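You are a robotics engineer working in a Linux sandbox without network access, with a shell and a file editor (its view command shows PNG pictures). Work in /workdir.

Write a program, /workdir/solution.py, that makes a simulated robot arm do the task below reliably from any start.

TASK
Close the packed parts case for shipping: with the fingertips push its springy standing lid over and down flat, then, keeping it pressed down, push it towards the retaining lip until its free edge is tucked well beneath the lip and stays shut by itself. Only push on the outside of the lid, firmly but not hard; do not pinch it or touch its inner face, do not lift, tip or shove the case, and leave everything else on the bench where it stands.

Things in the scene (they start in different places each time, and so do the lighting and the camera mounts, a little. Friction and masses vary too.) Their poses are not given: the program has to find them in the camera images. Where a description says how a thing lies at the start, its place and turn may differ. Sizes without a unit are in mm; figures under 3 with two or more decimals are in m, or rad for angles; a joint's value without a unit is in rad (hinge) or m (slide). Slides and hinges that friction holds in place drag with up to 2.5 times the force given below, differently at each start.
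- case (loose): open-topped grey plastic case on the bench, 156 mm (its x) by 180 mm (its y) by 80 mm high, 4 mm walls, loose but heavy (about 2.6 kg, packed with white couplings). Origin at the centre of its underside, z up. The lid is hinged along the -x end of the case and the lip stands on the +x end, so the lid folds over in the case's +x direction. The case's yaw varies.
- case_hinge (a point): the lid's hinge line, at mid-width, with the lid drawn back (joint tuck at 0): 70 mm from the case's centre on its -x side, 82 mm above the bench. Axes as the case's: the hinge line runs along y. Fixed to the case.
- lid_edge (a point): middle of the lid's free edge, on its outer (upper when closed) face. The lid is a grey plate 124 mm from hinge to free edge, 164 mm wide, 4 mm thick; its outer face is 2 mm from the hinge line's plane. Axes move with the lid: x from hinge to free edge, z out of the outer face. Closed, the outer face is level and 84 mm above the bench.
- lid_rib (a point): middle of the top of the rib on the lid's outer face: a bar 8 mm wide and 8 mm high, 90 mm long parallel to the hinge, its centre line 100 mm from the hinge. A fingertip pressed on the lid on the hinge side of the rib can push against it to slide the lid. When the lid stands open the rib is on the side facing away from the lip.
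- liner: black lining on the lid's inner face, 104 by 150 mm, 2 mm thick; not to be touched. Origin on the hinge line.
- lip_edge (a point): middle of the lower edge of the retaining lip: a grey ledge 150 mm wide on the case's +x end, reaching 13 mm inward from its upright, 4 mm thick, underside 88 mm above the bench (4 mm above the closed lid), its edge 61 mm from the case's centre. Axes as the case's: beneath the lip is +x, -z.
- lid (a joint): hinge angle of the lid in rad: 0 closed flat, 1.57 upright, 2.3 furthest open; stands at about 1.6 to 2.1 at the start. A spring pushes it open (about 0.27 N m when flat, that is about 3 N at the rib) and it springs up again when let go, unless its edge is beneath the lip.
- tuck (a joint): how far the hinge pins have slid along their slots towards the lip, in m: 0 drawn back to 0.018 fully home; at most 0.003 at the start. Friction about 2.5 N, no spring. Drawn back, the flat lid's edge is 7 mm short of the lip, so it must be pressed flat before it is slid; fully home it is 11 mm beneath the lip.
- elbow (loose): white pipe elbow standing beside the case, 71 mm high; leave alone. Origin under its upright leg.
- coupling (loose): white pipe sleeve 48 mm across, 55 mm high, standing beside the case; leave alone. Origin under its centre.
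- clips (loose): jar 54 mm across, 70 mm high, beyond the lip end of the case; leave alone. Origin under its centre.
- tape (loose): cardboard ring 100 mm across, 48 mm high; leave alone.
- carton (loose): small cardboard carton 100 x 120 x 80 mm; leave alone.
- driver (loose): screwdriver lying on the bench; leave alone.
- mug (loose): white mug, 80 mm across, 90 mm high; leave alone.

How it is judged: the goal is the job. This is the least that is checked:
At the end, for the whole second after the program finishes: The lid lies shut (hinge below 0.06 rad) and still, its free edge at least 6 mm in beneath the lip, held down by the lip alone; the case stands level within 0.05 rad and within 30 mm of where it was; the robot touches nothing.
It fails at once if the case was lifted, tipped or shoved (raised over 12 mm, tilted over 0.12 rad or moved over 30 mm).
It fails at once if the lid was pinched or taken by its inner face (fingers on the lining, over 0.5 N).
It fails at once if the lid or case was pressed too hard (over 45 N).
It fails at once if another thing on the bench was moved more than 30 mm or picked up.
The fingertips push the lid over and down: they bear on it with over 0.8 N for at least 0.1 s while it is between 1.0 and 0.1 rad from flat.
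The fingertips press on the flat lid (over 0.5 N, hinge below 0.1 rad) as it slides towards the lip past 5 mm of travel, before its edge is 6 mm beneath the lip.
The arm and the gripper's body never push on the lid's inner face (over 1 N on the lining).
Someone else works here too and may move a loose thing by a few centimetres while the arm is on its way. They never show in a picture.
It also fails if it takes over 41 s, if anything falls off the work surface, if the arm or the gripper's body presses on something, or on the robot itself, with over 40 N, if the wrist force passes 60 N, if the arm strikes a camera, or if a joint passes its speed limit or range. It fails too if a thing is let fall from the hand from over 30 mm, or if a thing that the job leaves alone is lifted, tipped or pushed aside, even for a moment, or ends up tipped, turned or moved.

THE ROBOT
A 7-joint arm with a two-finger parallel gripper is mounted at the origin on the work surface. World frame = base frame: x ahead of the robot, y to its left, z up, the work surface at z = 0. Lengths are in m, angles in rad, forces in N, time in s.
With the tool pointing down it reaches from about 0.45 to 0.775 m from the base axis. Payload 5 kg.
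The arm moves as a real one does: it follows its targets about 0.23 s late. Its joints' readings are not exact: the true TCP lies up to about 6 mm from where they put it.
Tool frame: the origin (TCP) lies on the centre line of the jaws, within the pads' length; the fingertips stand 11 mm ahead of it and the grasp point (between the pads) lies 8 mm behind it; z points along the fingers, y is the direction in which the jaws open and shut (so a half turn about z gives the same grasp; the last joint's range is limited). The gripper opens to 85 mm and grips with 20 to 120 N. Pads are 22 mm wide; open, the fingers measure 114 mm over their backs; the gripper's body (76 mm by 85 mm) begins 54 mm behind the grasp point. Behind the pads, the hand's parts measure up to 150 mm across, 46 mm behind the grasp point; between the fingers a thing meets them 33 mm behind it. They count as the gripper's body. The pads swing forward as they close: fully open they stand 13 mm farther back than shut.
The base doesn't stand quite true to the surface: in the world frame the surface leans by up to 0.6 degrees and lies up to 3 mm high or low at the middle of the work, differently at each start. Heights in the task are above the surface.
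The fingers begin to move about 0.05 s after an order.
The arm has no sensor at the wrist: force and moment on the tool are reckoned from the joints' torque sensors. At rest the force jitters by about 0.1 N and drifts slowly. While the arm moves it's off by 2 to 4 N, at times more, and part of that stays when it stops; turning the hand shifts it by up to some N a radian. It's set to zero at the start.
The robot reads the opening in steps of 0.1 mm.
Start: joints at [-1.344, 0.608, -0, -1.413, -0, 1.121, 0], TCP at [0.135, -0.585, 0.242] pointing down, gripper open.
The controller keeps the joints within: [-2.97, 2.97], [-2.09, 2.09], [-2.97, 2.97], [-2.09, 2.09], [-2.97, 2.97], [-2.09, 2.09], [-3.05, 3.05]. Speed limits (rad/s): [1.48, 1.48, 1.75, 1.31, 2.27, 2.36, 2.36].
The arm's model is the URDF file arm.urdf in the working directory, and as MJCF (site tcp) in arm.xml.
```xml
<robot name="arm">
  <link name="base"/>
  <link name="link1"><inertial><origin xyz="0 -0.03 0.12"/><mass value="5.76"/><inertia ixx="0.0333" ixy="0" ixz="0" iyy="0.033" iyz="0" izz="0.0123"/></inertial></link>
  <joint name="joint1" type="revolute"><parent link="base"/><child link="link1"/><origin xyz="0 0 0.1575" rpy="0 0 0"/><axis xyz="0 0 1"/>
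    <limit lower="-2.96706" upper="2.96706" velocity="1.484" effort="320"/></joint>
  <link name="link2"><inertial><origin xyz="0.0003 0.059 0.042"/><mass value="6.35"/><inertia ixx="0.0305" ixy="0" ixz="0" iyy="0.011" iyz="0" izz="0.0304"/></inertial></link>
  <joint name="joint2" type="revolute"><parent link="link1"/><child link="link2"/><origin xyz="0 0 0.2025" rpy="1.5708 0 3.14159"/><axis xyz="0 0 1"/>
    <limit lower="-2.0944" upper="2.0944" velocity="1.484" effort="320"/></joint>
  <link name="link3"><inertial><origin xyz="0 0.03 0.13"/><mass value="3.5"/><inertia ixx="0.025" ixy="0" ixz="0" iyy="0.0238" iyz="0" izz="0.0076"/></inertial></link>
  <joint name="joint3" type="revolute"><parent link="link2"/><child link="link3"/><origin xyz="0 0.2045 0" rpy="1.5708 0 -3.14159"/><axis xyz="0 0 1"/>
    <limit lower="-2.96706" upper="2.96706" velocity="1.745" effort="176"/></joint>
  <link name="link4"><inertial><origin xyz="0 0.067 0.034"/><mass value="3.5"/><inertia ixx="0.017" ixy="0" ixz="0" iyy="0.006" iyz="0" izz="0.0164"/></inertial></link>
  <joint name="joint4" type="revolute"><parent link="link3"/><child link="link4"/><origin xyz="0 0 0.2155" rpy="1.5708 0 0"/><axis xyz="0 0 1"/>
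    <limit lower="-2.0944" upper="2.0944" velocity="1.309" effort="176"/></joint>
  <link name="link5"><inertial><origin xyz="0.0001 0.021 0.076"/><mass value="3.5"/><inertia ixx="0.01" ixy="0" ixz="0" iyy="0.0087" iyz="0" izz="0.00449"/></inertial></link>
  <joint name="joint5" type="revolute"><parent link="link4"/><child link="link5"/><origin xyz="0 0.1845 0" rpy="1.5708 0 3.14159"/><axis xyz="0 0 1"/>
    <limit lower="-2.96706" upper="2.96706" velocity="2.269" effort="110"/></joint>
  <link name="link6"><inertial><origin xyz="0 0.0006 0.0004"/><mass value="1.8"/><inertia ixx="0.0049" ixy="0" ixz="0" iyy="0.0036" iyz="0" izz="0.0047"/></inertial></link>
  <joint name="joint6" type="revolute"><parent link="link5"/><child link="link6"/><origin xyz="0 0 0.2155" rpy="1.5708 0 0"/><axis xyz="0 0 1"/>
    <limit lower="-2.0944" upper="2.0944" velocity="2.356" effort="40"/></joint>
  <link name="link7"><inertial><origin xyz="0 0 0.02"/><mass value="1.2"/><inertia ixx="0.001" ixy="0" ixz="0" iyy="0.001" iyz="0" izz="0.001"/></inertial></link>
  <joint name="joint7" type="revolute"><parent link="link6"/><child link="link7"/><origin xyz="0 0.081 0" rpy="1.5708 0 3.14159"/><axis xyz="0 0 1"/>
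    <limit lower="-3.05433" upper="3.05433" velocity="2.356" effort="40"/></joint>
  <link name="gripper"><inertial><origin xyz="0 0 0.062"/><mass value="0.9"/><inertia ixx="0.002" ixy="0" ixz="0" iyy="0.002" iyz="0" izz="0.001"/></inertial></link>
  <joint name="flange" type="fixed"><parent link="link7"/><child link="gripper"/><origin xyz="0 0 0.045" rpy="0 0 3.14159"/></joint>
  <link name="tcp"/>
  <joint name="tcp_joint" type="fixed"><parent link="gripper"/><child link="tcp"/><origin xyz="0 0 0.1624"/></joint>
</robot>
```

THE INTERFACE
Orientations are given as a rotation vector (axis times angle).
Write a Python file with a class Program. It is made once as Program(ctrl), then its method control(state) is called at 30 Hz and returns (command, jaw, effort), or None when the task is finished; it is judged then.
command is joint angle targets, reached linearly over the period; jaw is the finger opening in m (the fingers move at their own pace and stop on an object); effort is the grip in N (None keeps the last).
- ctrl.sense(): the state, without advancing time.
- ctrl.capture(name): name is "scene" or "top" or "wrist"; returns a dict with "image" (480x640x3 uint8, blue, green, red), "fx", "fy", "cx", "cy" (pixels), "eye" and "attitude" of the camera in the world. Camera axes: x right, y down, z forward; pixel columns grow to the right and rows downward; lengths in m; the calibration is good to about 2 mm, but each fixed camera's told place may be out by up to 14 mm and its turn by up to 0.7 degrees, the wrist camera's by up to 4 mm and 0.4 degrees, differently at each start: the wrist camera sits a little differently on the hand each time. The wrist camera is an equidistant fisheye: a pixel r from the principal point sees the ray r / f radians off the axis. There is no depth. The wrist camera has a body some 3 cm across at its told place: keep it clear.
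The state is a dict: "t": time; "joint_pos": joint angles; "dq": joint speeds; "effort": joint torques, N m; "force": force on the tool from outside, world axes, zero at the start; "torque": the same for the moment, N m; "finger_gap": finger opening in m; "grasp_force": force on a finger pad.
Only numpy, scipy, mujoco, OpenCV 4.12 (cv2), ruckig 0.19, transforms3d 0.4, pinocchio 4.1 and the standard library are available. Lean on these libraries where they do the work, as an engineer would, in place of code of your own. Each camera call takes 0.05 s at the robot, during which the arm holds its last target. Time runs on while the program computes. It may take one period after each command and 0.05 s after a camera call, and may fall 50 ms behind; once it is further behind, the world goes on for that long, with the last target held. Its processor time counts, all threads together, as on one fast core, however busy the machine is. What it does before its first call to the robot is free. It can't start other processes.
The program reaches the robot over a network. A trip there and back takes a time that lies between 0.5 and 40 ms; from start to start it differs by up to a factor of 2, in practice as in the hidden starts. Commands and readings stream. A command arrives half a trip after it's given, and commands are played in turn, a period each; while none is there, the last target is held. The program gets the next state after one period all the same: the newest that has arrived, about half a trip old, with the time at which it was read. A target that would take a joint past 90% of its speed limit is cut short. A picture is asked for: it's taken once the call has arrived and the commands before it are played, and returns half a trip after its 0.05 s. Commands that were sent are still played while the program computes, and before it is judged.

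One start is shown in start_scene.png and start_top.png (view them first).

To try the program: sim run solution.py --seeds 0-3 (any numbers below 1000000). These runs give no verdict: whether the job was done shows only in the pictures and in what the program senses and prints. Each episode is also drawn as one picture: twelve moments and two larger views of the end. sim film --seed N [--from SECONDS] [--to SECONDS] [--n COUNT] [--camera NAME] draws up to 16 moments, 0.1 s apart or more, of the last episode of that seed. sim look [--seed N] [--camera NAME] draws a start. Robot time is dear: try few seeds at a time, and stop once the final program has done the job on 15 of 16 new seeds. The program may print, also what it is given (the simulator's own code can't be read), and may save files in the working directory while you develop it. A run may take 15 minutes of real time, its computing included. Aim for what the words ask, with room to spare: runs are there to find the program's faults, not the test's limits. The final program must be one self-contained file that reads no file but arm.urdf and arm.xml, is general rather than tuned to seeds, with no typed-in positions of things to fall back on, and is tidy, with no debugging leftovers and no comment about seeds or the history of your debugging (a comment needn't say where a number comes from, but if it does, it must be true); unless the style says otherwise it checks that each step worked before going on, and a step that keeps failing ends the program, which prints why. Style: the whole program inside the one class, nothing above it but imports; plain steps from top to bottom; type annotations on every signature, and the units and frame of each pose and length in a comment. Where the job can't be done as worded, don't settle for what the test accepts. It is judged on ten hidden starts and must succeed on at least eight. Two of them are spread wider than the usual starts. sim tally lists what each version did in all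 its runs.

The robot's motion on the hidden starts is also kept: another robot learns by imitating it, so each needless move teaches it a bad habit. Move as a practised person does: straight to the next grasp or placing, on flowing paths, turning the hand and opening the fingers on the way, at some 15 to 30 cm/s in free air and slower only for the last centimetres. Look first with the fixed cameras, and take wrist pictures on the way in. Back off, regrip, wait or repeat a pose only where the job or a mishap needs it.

```bash
cd /workdir; ls -la; cat arm.xml; sim --help; nproc
```

View /workdir/start_scene.png

View /workdir/start_top.png

```text
total 872
drwxr-xr-x  3 agent agent   4096 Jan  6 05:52 .
drwxr-xr-x 23 root  root    4096 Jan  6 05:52 ..
-rw-r--r--  1 agent agent   3293 Jan  1  1970 arm.urdf
-rw-r--r--  1 agent agent   2247 Jan  1  1970 arm.xml
drwxr-xr-x  2 agent agent   4096 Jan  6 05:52 pics
-rw-r--r--  1 agent agent 488058 Jan  1  1970 start_scene.png
-rw-r--r--  1 agent agent 379421 Jan  1  1970 start_top.png
<mujoco model="arm">
  <compiler angle="radian" eulerseq="XYZ"/>
  <worldbody>
    <body name="link1" pos="0 0 0.1575" euler="0 0 0">
      <joint name="joint1" axis="0 0 1" range="-2.96706 2.96706" armature="6.59"/>
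      <inertial pos="0 -0.03 0.12" mass="5.76" fullinertia="0.0333 0.033 0.0123 0 0 0"/>
      <body name="link2" pos="0 0 0.2025" euler="1.5708 0 3.14159">
        <joint name="joint2" axis="0 0 1" range="-2.0944 2.0944" armature="6.58"/>
        <inertial pos="0.0003 0.059 0.042" mass="6.35" fullinertia="0.0305 0.011 0.0304 0 0 0"/>
        <body name="link3" pos="0 0.2045 0" euler="1.5708 0 -3.14159">
          <joint name="joint3" axis="0 0 1" range="-2.96706 2.96706" armature="3.12"/>
          <inertial pos="0 0.03 0.13" mass="3.5" fullinertia="0.025 0.0238 0.0076 0 0 0"/>
          <body name="link4" pos="0 0 0.2155" euler="1.5708 0 0">
            <joint name="joint4" axis="0 0 1" range="-2.0944 2.0944" armature="3.12"/>
            <inertial pos="0 0.067 0.034" mass="3.5" fullinertia="0.017 0.006 0.0164 0 0 0"/>
            <body name="link5" pos="0 0.1845 0" euler="1.5708 0 3.14159">
              <joint name="joint5" axis="0 0 1" range="-2.96706 2.96706" armature="1.76"/>
              <inertial pos="0.0001 0.021 0.076" mass="3.5" fullinertia="0.01 0.0087 0.00449 0 0 0"/>
              <body name="link6" pos="0 0 0.2155" euler="1.5708 0 0">
                <joint name="joint6" axis="0 0 1" range="-2.0944 2.0944" armature="0.512"/>
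                <inertial pos="0 0.0006 0.0004" mass="1.8" fullinertia="0.0049 0.0036 0.0047 0 0 0"/>
                <body name="link7" pos="0 0.081 0" euler="1.5708 0 3.14159">
                  <joint name="joint7" axis="0 0 1" range="-3.05433 3.05433" armature="0.504"/>
                  <inertial pos="0 0 0.02" mass="1.2" fullinertia="0.001 0.001 0.001 0 0 0"/>
                  <body name="gripper" pos="0 0 0.045" euler="0 0 3.14159">
                    <inertial pos="0 0 0.062" mass="0.9" diaginertia="0.002 0.002 0.001"/>
                    <site name="tcp" pos="0 0 0.1624"/>
                  </body>
                </body>
              </body>
            </body>
          </body>
        </body>
      </body>
    </body>
  </worldbody>
</mujoco>usage: sim [-h] {run,look,film,tally} ...

positional arguments:
  {run,look,film,tally}

options:
  -h, --help            show this help message and exit
4
```

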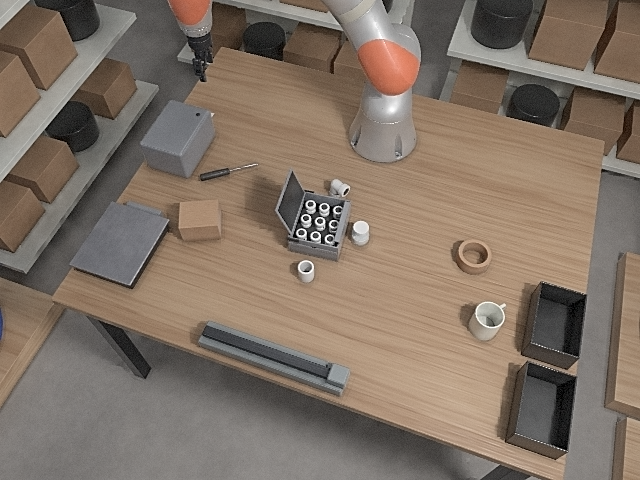

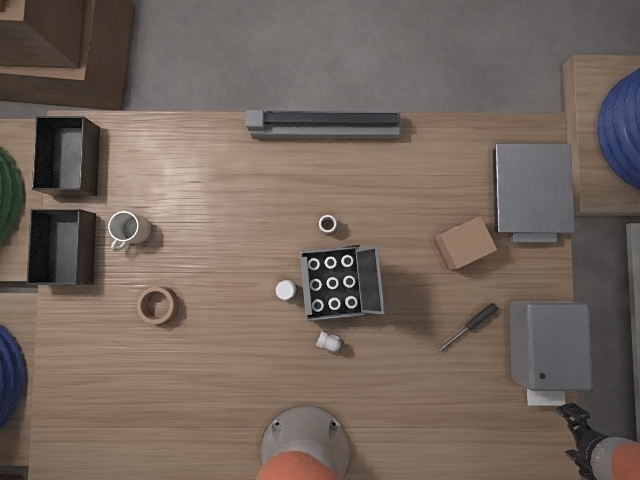

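```bash
cd /workdir; for c in run look film tally; do sim $c --help; done; ls pics; python3 -c "import sys; print(sys.version)"; python3 -c "import matplotlib; print('mpl')"
```

```bash
cd /workdir; for s in 1 2; do sim look --seed $s; done; sim look --seed 1 --camera wrist; ls pics
```

```text
usage: sim run [-h] [--seeds SEEDS] [--film] program

positional arguments:
  program

options:
  -h, --help     show this help message and exit
  --seeds SEEDS
  --film
usage: sim look [-h] [--seed SEED] [--camera CAMERA]

options:
  -h, --help       show this help message and exit
  --seed SEED
  --camera CAMERA
usage: sim film [-h] [--seed SEED] [--from START] [--to STOP] [--n N]
                [--camera CAMERA]

options:
  -h, --help       show this help message and exit
  --seed SEED
  --from START
  --to STOP
  --n N
  --camera CAMERA
usage: sim tally [-h] [program]

positional arguments:
  program

options:
  -h, --help  show this help message and exit
3.13.15 (main, Aug  5 2026, 12:25:43) [GCC 15.3.0]
Traceback (most recent call last):
  File "<string>", line 1, in <module>
    import matplotlib; print('mpl')
    ^^^^^^^^^^^^^^^^^
ModuleNotFoundError: No module named 'matplotlib'
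```

```text
picture: /workdir/pics/look_1.png
picture: /workdir/pics/look_2.png
picture: /workdir/pics/look_3.png
look_1.png
look_2.png
look_3.png
```

View /workdir/pics/look_1.png

View /workdir/pics/look_2.png

View /workdir/pics/look_3.png

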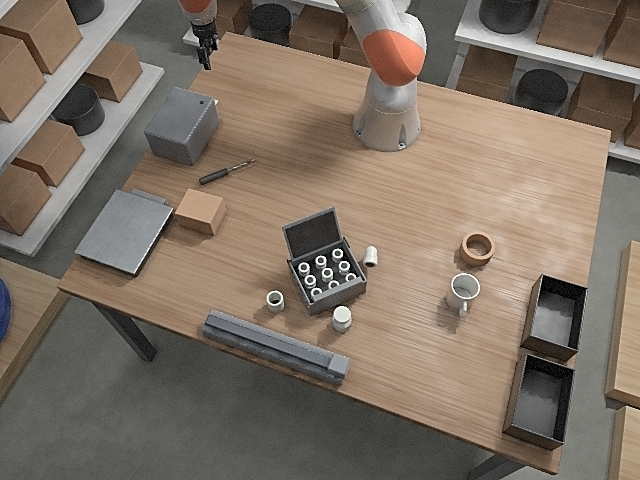

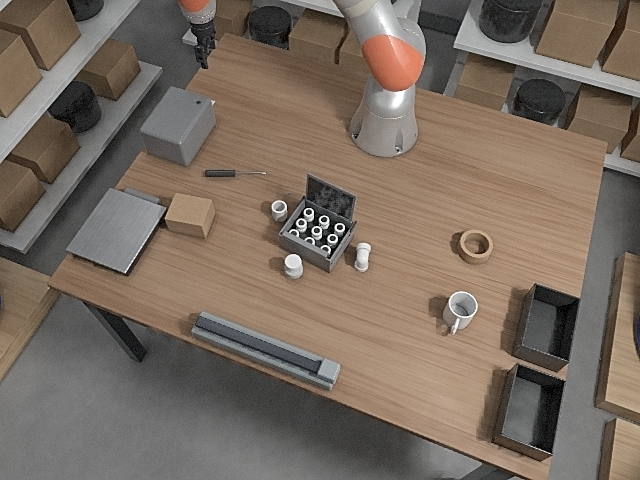

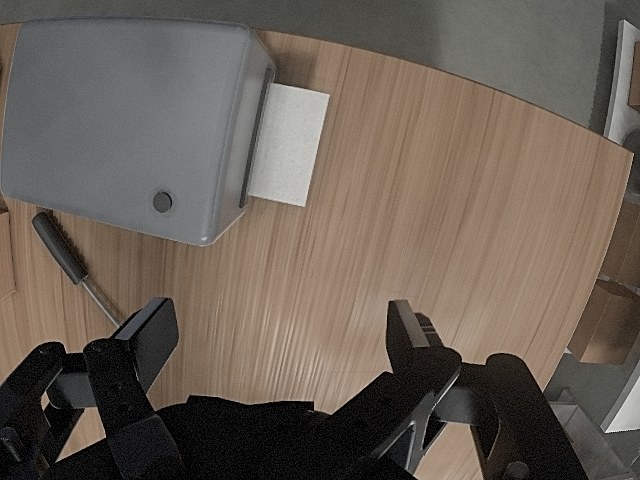

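```bash
cd /workdir; mkdir -p data dev; cat > dev/grab.py <<'E'
import pickle, os, time, numpy as np
class Program:
    def __init__(self, ctrl):
        self.c = ctrl
    def control(self, s):
        d = {n: self.c.capture(n) for n in ("top","scene","wrist")}
        d["state"] = s
        import hashlib
        k = len(os.listdir("/workdir/data"))
        pickle.dump(d, open("/workdir/data/g_%d_%s.pkl" % (time.time()*1000, os.getpid()), "wb"))
        for n in ("top","scene","wrist"):
            print(n, {k: v for k, v in d[n].items() if k != "image"})
        print(s, self.c.sense()["t"])
        return None
E
time sim run dev/grab.py --seeds 0-11 | cut -c1-400 | head -60; ls data pics
```

```text
seed 0: ran (1.47 s)
  peaks (forces smoothed over 0.04 s; joint_speed as a share of its limit): {'wrist_N': 0.03, 'joint_speed': 0.0}
  printed:
    top {'fx': 456.4547482341022, 'fy': 456.4547482341022, 'cx': 323.58067865342457, 'cy': 238.4401379119894, 'eye': array([ 0.46289276, -0.04709665,  1.29563457]), 'attitude': array([-2.18416631,  2.17297983, -0.07626778])}
    scene {'fx': 573.6153486759824, 'fy': 573.6153486759824, 'cx': 318.3860875538201, 'cy': 230.548862332459, 'eye': array([1.36872286, 0.23625562, 1.57580722]), 'attitude': array([-1.57583656, -2.24722093,  0.61870654])}
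    wrist {'fx': 371.64829954431775, 'fy': 371.64829954431775, 'cx': 322.7863656225895, 'cy': 238.3316006006035, 'eye': array([ 0.13612347, -0.65524914,  0.3737219 ]), 'attitude': array([ 0.34855407, -3.06134813, -0.41890401])}
    {'t': 0.0, 'joint_pos': array([-1.34400693e+00,  6.07796219e-01,  1.33978259e-05, -1.41319717e+00,
           -8.63585562e-09,  1.12058360e+00,  1.30801724e-05]), 'dq': array([-7.17402099e-04,  4.79343013e-04, -9.07967290e-04,  4.76758132e-04,
            1.58257533e-04,  8.28439336e-04,  3.73334904e-05]), 'effort': array([-8.38889204e-02, -5.79700265e+01, -4.95381666e-01,  2.38615112e+01,
           -6.35798969e-01,  9.59870199e-03,  3.33921409e-02]), 'force': array([0., 0., 0.]), 'torque': array([-0.00292087, -0.00188933, -0.00439346]), 'grasp_force': 0.0, 'finger_gap': 0.085428} 0.175
seed 1: ran (1.47 s)
  peaks (forces smoothed over 0.04 s; joint_speed as a share of its limit): {'wrist_N': 0.02, 'joint_speed': 0.0}
  printed:
    top {'fx': 456.4547482341022, 'fy': 456.4547482341022, 'cx': 323.58067865342457, 'cy': 238.4401379119894, 'eye': array([ 0.46263562, -0.01549493,  1.26915012]), 'attitude': array([-2.21083888,  2.17674801, -0.10142374])}
    scene {'fx': 573.6153486759824, 'fy': 573.6153486759824, 'cx': 318.3860875538201, 'cy': 230.548862332459, 'eye': array([1.36898675, 0.26896288, 1.55748735]), 'attitude': array([-1.57589287, -2.28191486,  0.63056855])}
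    wrist {'fx': 371.64829954431775, 'fy': 371.64829954431775, 'cx': 322.7863656225895, 'cy': 238.3316006006035, 'eye': array([ 0.13612436, -0.65524909,  0.37372443]), 'attitude': array([ 0.34855472, -3.06134811, -0.41890406])}
    {'t': 0.0, 'joint_pos': array([-1.34399862e+00,  6.07803890e-01,  1.61659744e-06, -1.41320535e+00,
            2.19044558e-06,  1.12060580e+00, -3.48237200e-06]), 'dq': array([-0.00045781,  0.00042171,  0.00043705,  0.00134299,  0.00033606,
            0.00036475,  0.00021875]), 'effort': array([ 4.58547575e-01, -5.80772381e+01, -2.24095219e-01,  2.38447312e+01,
           -5.78924178e-01,  3.47819425e-02,  3.27319953e-02]), 'force': array([0., 0., 0.]), 'torque': array([ 0.00433551, -0.00991944,  0.00293477]), 'grasp_force': 0.0, 'finger_gap': 0.085428} 0.175
seed 2: ran (1.47 s)
  peaks (forces smoothed over 0.04 s; joint_speed as a share of its limit): {'wrist_N': 0.03, 'joint_speed': 0.0}
  printed:
    top {'fx': 456.4547482341022, 'fy': 456.4547482341022, 'cx': 323.58067865342457, 'cy': 238.4401379119894, 'eye': array([ 0.45470916, -0.05754364,  1.27782439]), 'attitude': array([-2.16143428,  2.16221085, -0.04242107])}
    scene {'fx': 573.6153486759824, 'fy': 573.6153486759824, 'cx': 318.3860875538201, 'cy': 230.548862332459, 'eye': array([1.33565487, 0.2668827 , 1.56126246]), 'attitude': array([-1.54173846, -2.28972293,  0.60576723])}
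    wrist {'fx': 371.64829954431775, 'fy': 371.64829954431775, 'cx': 322.7863656225895, 'cy': 238.3316006006035, 'eye': array([ 0.13612962, -0.65524487,  0.37372495]), 'attitude': array([ 0.34855438, -3.06134805, -0.41890392])}
    {'t': 0.0, 'joint_pos': array([-1.34398711e+00,  6.07804234e-01,  6.97152563e-06, -1.41319783e+00,
           -6.76972167e-06,  1.12061253e+00,  2.10174737e-06]), 'dq': array([ 1.19908631e-04,  4.11149361e-04,  5.35064842e-04, -2.56841817e-04,
            1.21602063e-04,  3.49532095e-04,  2.07198103e-05]), 'effort': array([-2.13244481e-01, -5.79388684e+01, -5.93214407e-01,  2.38744991e+01,
           -6.31560497e-01,  9.55915275e-03, -5.81411101e-03]), 'force': array([0., 0., 0.]), 'torque': array([ 0.00109188,  0.00569642, -0.00310248]), 'grasp_force': 0.0, 'finger_gap': 0.085428} 0.175
seed 3: ran (1.47 s)
  peaks (forces smoothed over 0.04 s; joint_speed as a share of its limit): {'wrist_N': 0.03, 'joint_speed': 0.0}
  printed:
    top {'fx': 456.4547482341022, 'fy': 456.4547482341022, 'cx': 323.58067865342457, 'cy': 238.4401379119894, 'eye': array([ 0.47195202, -0.05545755,  1.30683525]), 'attitude': array([-2.21204136,  2.17870338, -0.0474904 ])}
    scene {'fx': 573.6153486759824, 'fy': 573.6153486759824, 'cx': 318.3860875538201, 'cy': 230.548862332459, 'eye': array([1.34249487, 0.27480269, 1.56611759]), 'attitude': array([-1.5538877 , -2.29778195,  0.64216194])}
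    wrist {'fx': 371.64829954431775, 'fy': 371.64829954431775, 'cx': 322.7863656225895, 'cy': 238.3316006006035, 'eye': array([ 0.13612564, -0.65524787,  0.37372383]), 'attitude': array([ 0.34855435, -3.06134812, -0.418904  ])}
    {'t': 0.0, 'joint_pos': array([-1.34399541e+00,  6.07802773e-01, -1.44732098e-06, -1.41319871e+00,
            1.36523611e-05,  1.12060142e+00,  4.79043020e-06]), 'dq': array([ 2.06762420e-05,  2.87922785e-04,  8.05324622e-05, -2.62148614e-04,
           -9.25697297e-05,  1.81471555e-04,  9.79837223e-05]), 'effort': array([-5.86760041e-01, -5.81175292e+01, -7.74275110e-01,  2.37573182e+01,
           -6.48222639e-01,  4.60545952e-02,  4.02703985e-02]), 'force': array([0., 0., 0.]), 'torque': array([-0.00288547, -0.00401132, -0.00613401]), 'grasp_force': 0.0, 'finger_gap': 0.085428} 0.175
seed 4: ran (1.47 s)
  peaks (forces smoothed over 0.04 s; joint_speed as a share of its limit): {'wrist_N': 0.03, 'joint_speed': 0.0}
  printed:
    top {'fx': 456.4547482341022, 'fy': 456.4547482341022, 'cx': 323.58067865342457, 'cy': 238.4401379119894, 'eye': array([ 0.47804409, -0.04424962,  1.29226777]), 'attitude': array([-2.14942221,  2.22074409, -0.07624357])}
    scene {'fx': 573.6153486759824, 'fy': 573.6153486759824, 'cx': 318.3860875538201, 'cy': 230.548862332459, 'eye': array([1.38981946, 0.27027876, 1.55828192]), 'attitude': array([-1.53458503, -2.2448758 ,  0.67113573])}
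    wrist {'fx': 371.64829954431775, 'fy': 371.64829954431775, 'cx': 322.7863656225895, 'cy': 238.3316006006035, 'eye': array([ 0.1361225 , -0.65525051,  0.37372489]), 'attitude': array([ 0.34855411, -3.06134815, -0.41890406])}
    {'t': 0.0, 'joint_pos': array([-1.34399657e+00,  6.07804428e-01,  4.56022215e-06, -1.41319200e+00,
            4.08456154e-06,  1.12060079e+00, -1.35219524e-05]), 'dq': array([-1.81060939e-04, -4.75248186e-04, -1.40816202e-04,  1.88973601e-04,
            7.32264289e-05, -9.35674249e-05,  2.19719053e-04]), 'effort': array([ 3.45313145e-01, -5.82009376e+01, -3.30889344e-01,  2.37826950e+01,
           -6.23300148e-01,  7.58654473e-02, -1.45029393e-02]), 'force': array([0., 0., 0.]), 'torque': array([ 0.01139341, -0.00818322,  0.01223522]), 'grasp_force': 0.0, 'finger_gap': 0.085428} 0.175
seed 5: ran (1.48 s)
  peaks (forces smoothed over 0.04 s; joint_speed as a share of its limit): {'wrist_N': 0.04, 'joint_speed': 0.0}
  printed:
    top {'fx': 456.4547482341022, 'fy': 456.4547482341022, 'cx': 323.58067865342457, 'cy': 238.4401379119894, 'eye': array([ 0.46036629, -0.05090452,  1.2979012 ]), 'attitude': array([-2.17163027,  2.19869268, -0.07300867])}
    scene {'fx': 573.6153486759824, 'fy': 573.6153486759824, 'cx': 318.3860875538201, 'cy': 230.548862332459, 'eye': array([1.38472691, 0.25781165, 1.56652871]), 'attitude': array([-1.54569707, -2.27554852,  0.64896287])}
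    wrist {'fx': 371.64829954431775, 'fy': 371.64829954431775, 'cx': 322.7863656225895, 'cy': 238.3316006006035, 'eye': array([ 0.13612932, -0.65524481,  0.3737235 ]), 'attitude': array([ 0.3485539 , -3.06134821, -0.41890383])}
    {'t': 0.0, 'joint_pos': array([-1.34399473e+00,  6.07795444e-01,  2.49415031e-06, -1.41321161e+00,
            5.73398802e-06,  1.12059037e+00, -1.60152545e-05]), 'dq': array([-0.00037416, -0.00057244,  0.00022845, -0.0002256 ,  0.00017045,
           -0.00112778, -0.00024228]), 'effort': array([-9.65332453e-02, -5.79039899e+01, -5.10987322e-01,  2.38551950e+01,
           -6.52472636e-01, -5.12460715e-03,  4.79538353e-02]), 'force': array([0., 0., 0.]), 'torque': array([-0.00096287,  0.00257731,  0.00413145]), 'grasp_force': 0.0, 'finger_gap': 0.085428} 0.1833
data:
g_1799214808910_1116.pkl
g_1799214808921_1112.pkl
g_1799214809618_1111.pkl
g_1799214809627_1115.pkl
g_1799214812595_1619.pkl
g_1799214812837_1622.pkl
g_1799214813521_1628.pkl
g_1799214813751_1625.pkl
g_1799214816660_2127.pkl
g_1799214816787_2130.pkl
g_1799214817469_2133.pkl
g_1799214817573_2136.pkl

pics:
look_1.png
look_2.png
look_3.png

real	0m12.182s
user	0m0.034s
sys	0m0.008s
```

```bash
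cd /workdir; cat > dev/mont.py <<'E'
import pickle, glob, cv2, numpy as np
from scipy.spatial.transform import Rotation as R
fs = sorted(glob.glob("data/g_*.pkl"))
for cam in ("top","scene"):
    t=[]
    for f in fs:
        d=pickle.load(open(f,"rb"))[cam]
        im=d["image"]
        c = im[120:400,180:460] if cam=="top" else im[110:390,180:460]
        c=cv2.resize(c,None,fx=1.7,fy=1.7,interpolation=cv2.INTER_CUBIC)
        cv2.putText(c,str(len(t)),(5,25),0,0.8,(0,255,255),2)
        t.append(c)
    cv2.imwrite(f"pics/m_{cam}.png",np.vstack([np.hstack(t[i:i+4]) for i in range(0,12,4)]))
E
python3 dev/mont.py
```

View /workdir/pics/m_top.png

View /workdir/pics/m_scene.png

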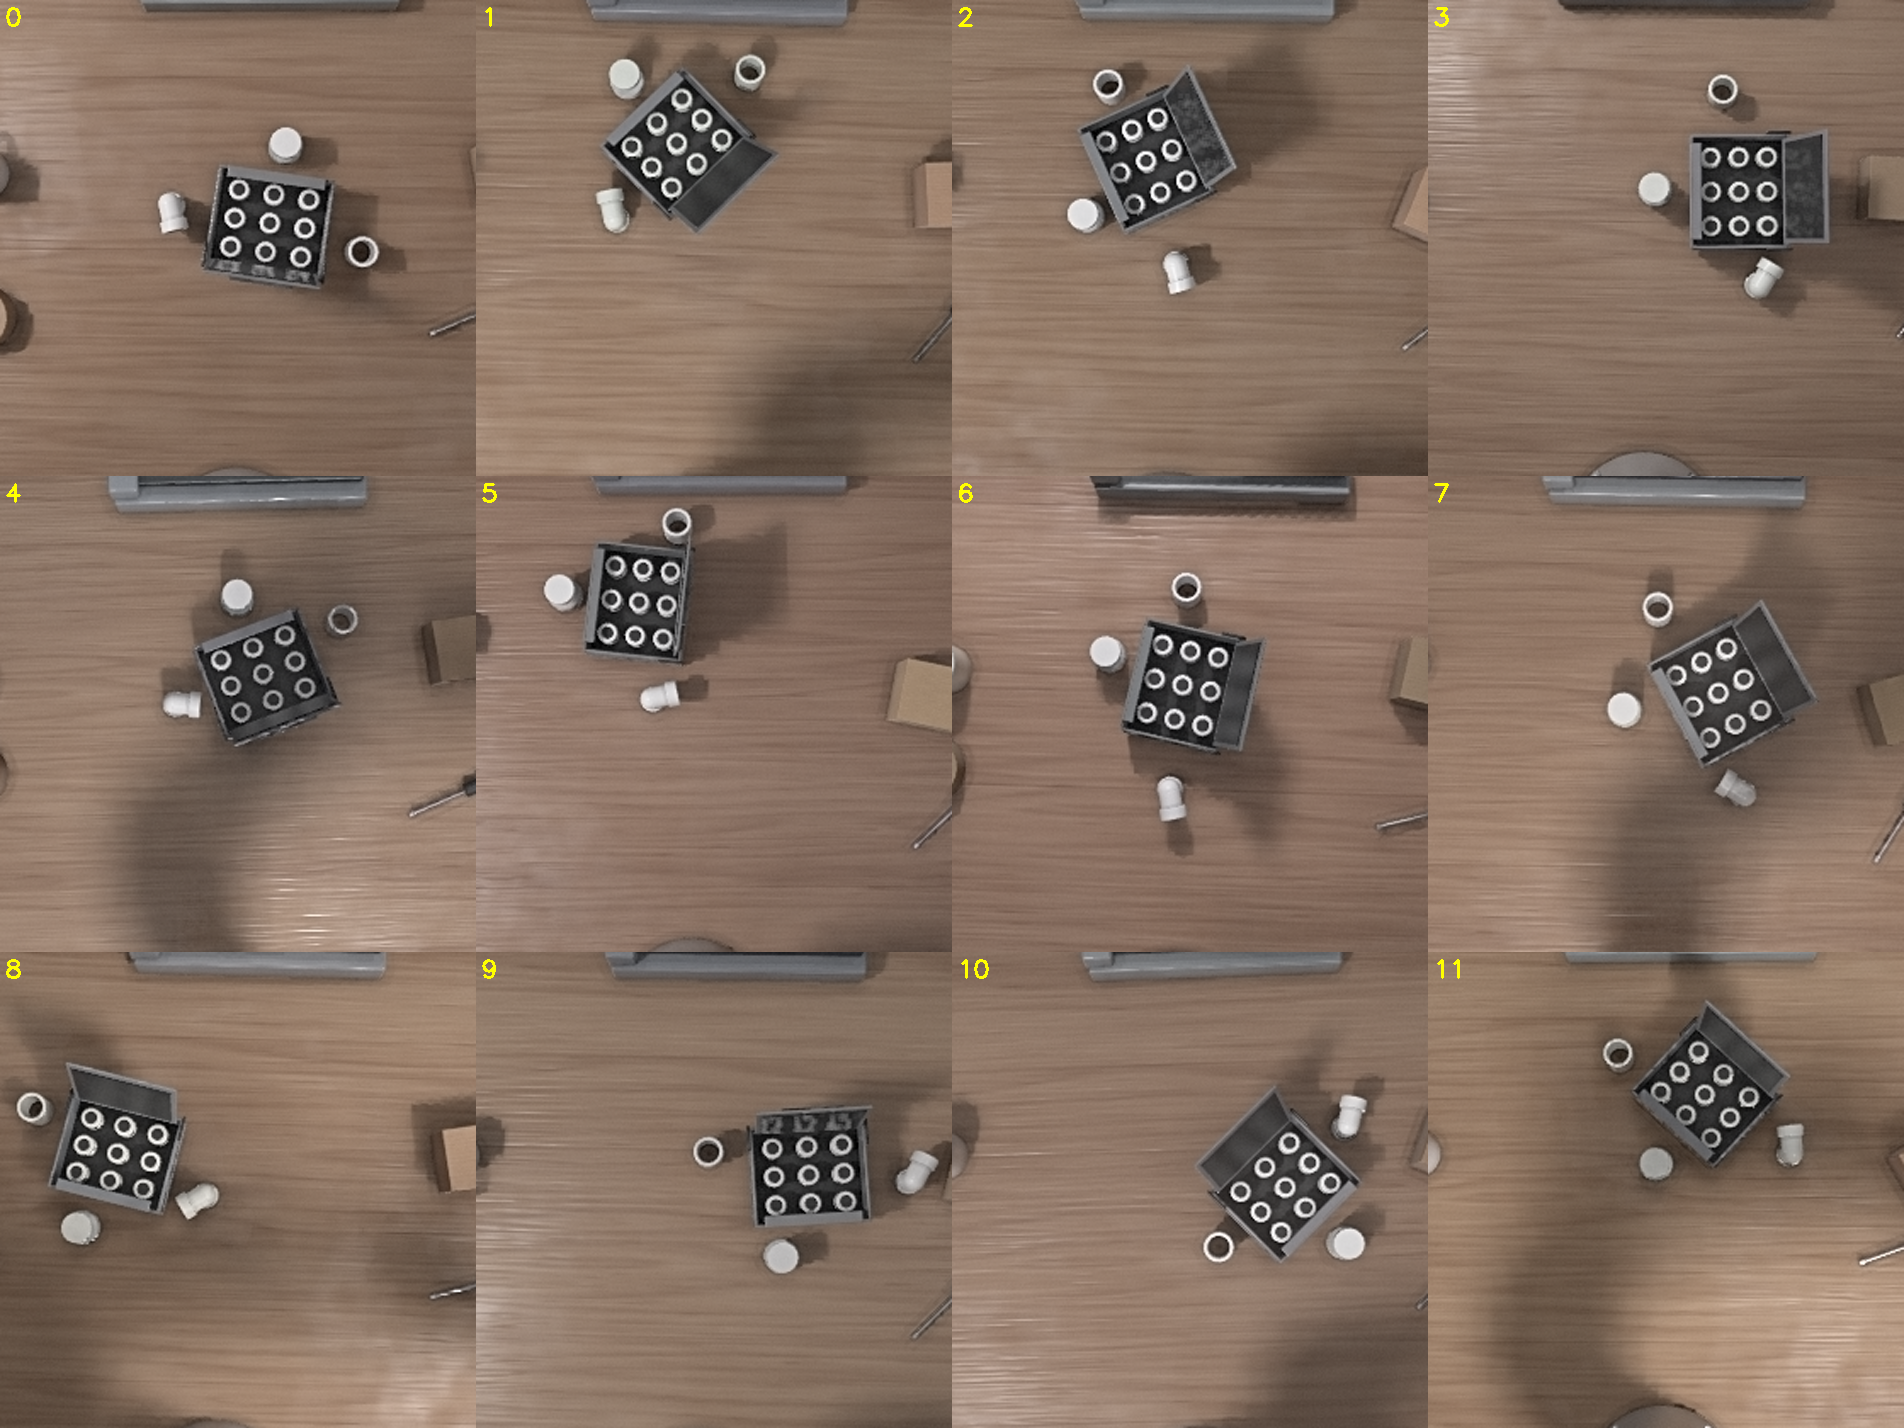

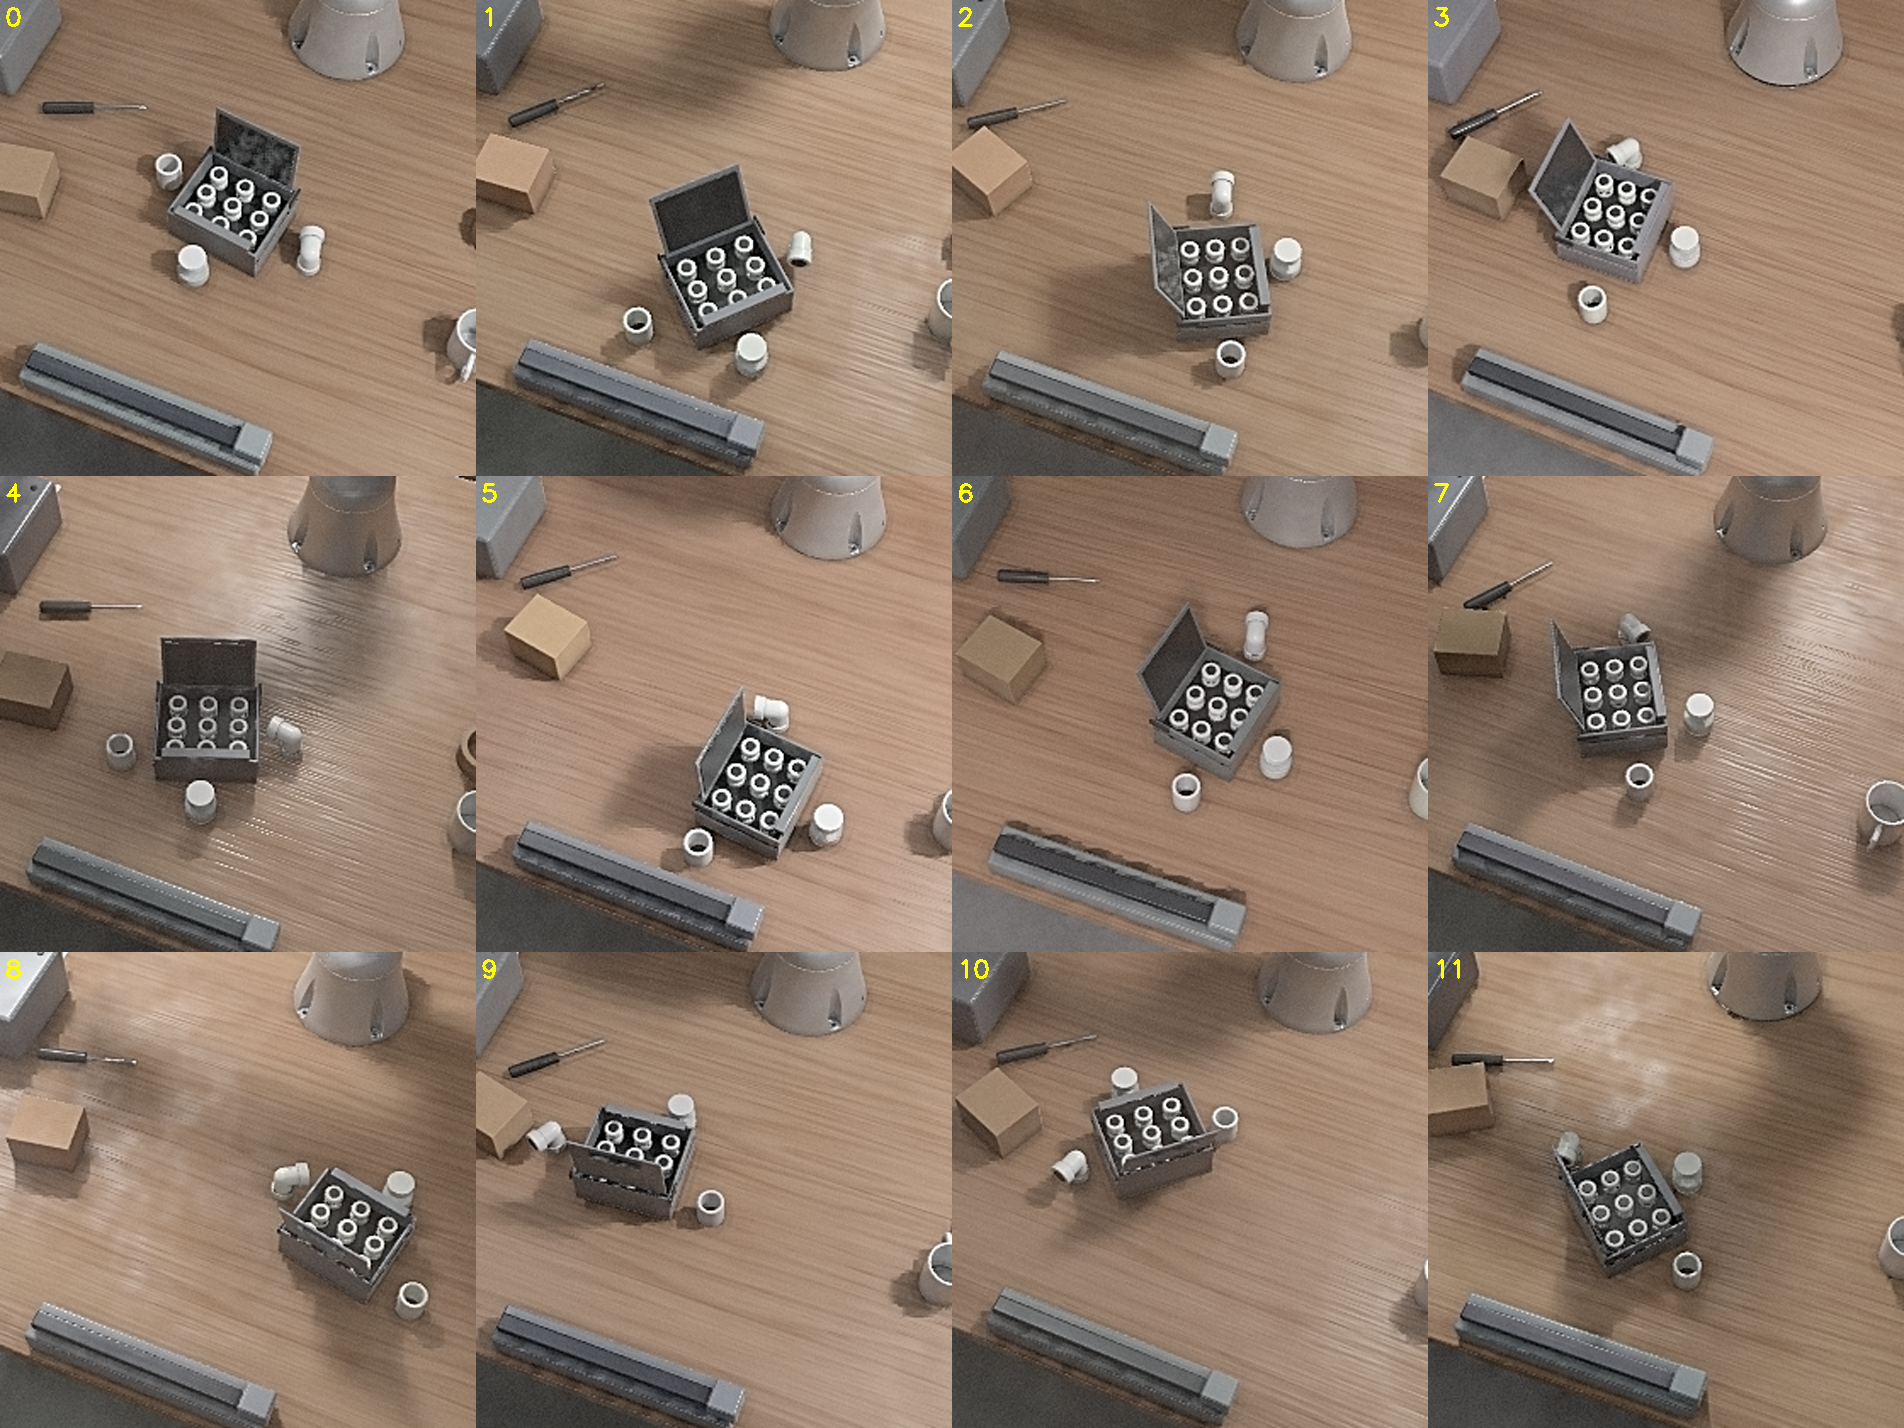

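```bash
cd /workdir; cat > dev/zoom.py <<'E'
import pickle, glob, cv2, numpy as np
fs = sorted(glob.glob("data/g_*.pkl"))
t=[]
for i,cam,(x,y) in [(3,"top",(372,232)),(0,"top",(338,250)),(5,"top",(277,194)),(3,"scene",(284,230)),(9,"scene",(272,232)),(2,"scene",(335,275))]:
    im=pickle.load(open(fs[i],"rb"))[cam]["image"]
    t.append(cv2.resize(im[y-55:y+55,x-55:x+55],None,fx=6,fy=6,interpolation=cv2.INTER_CUBIC))
cv2.imwrite("pics/z.png",np.vstack([np.hstack(t[:3]),np.hstack(t[3:])]))
E
python3 dev/zoom.py
```

View /workdir/pics/z.png

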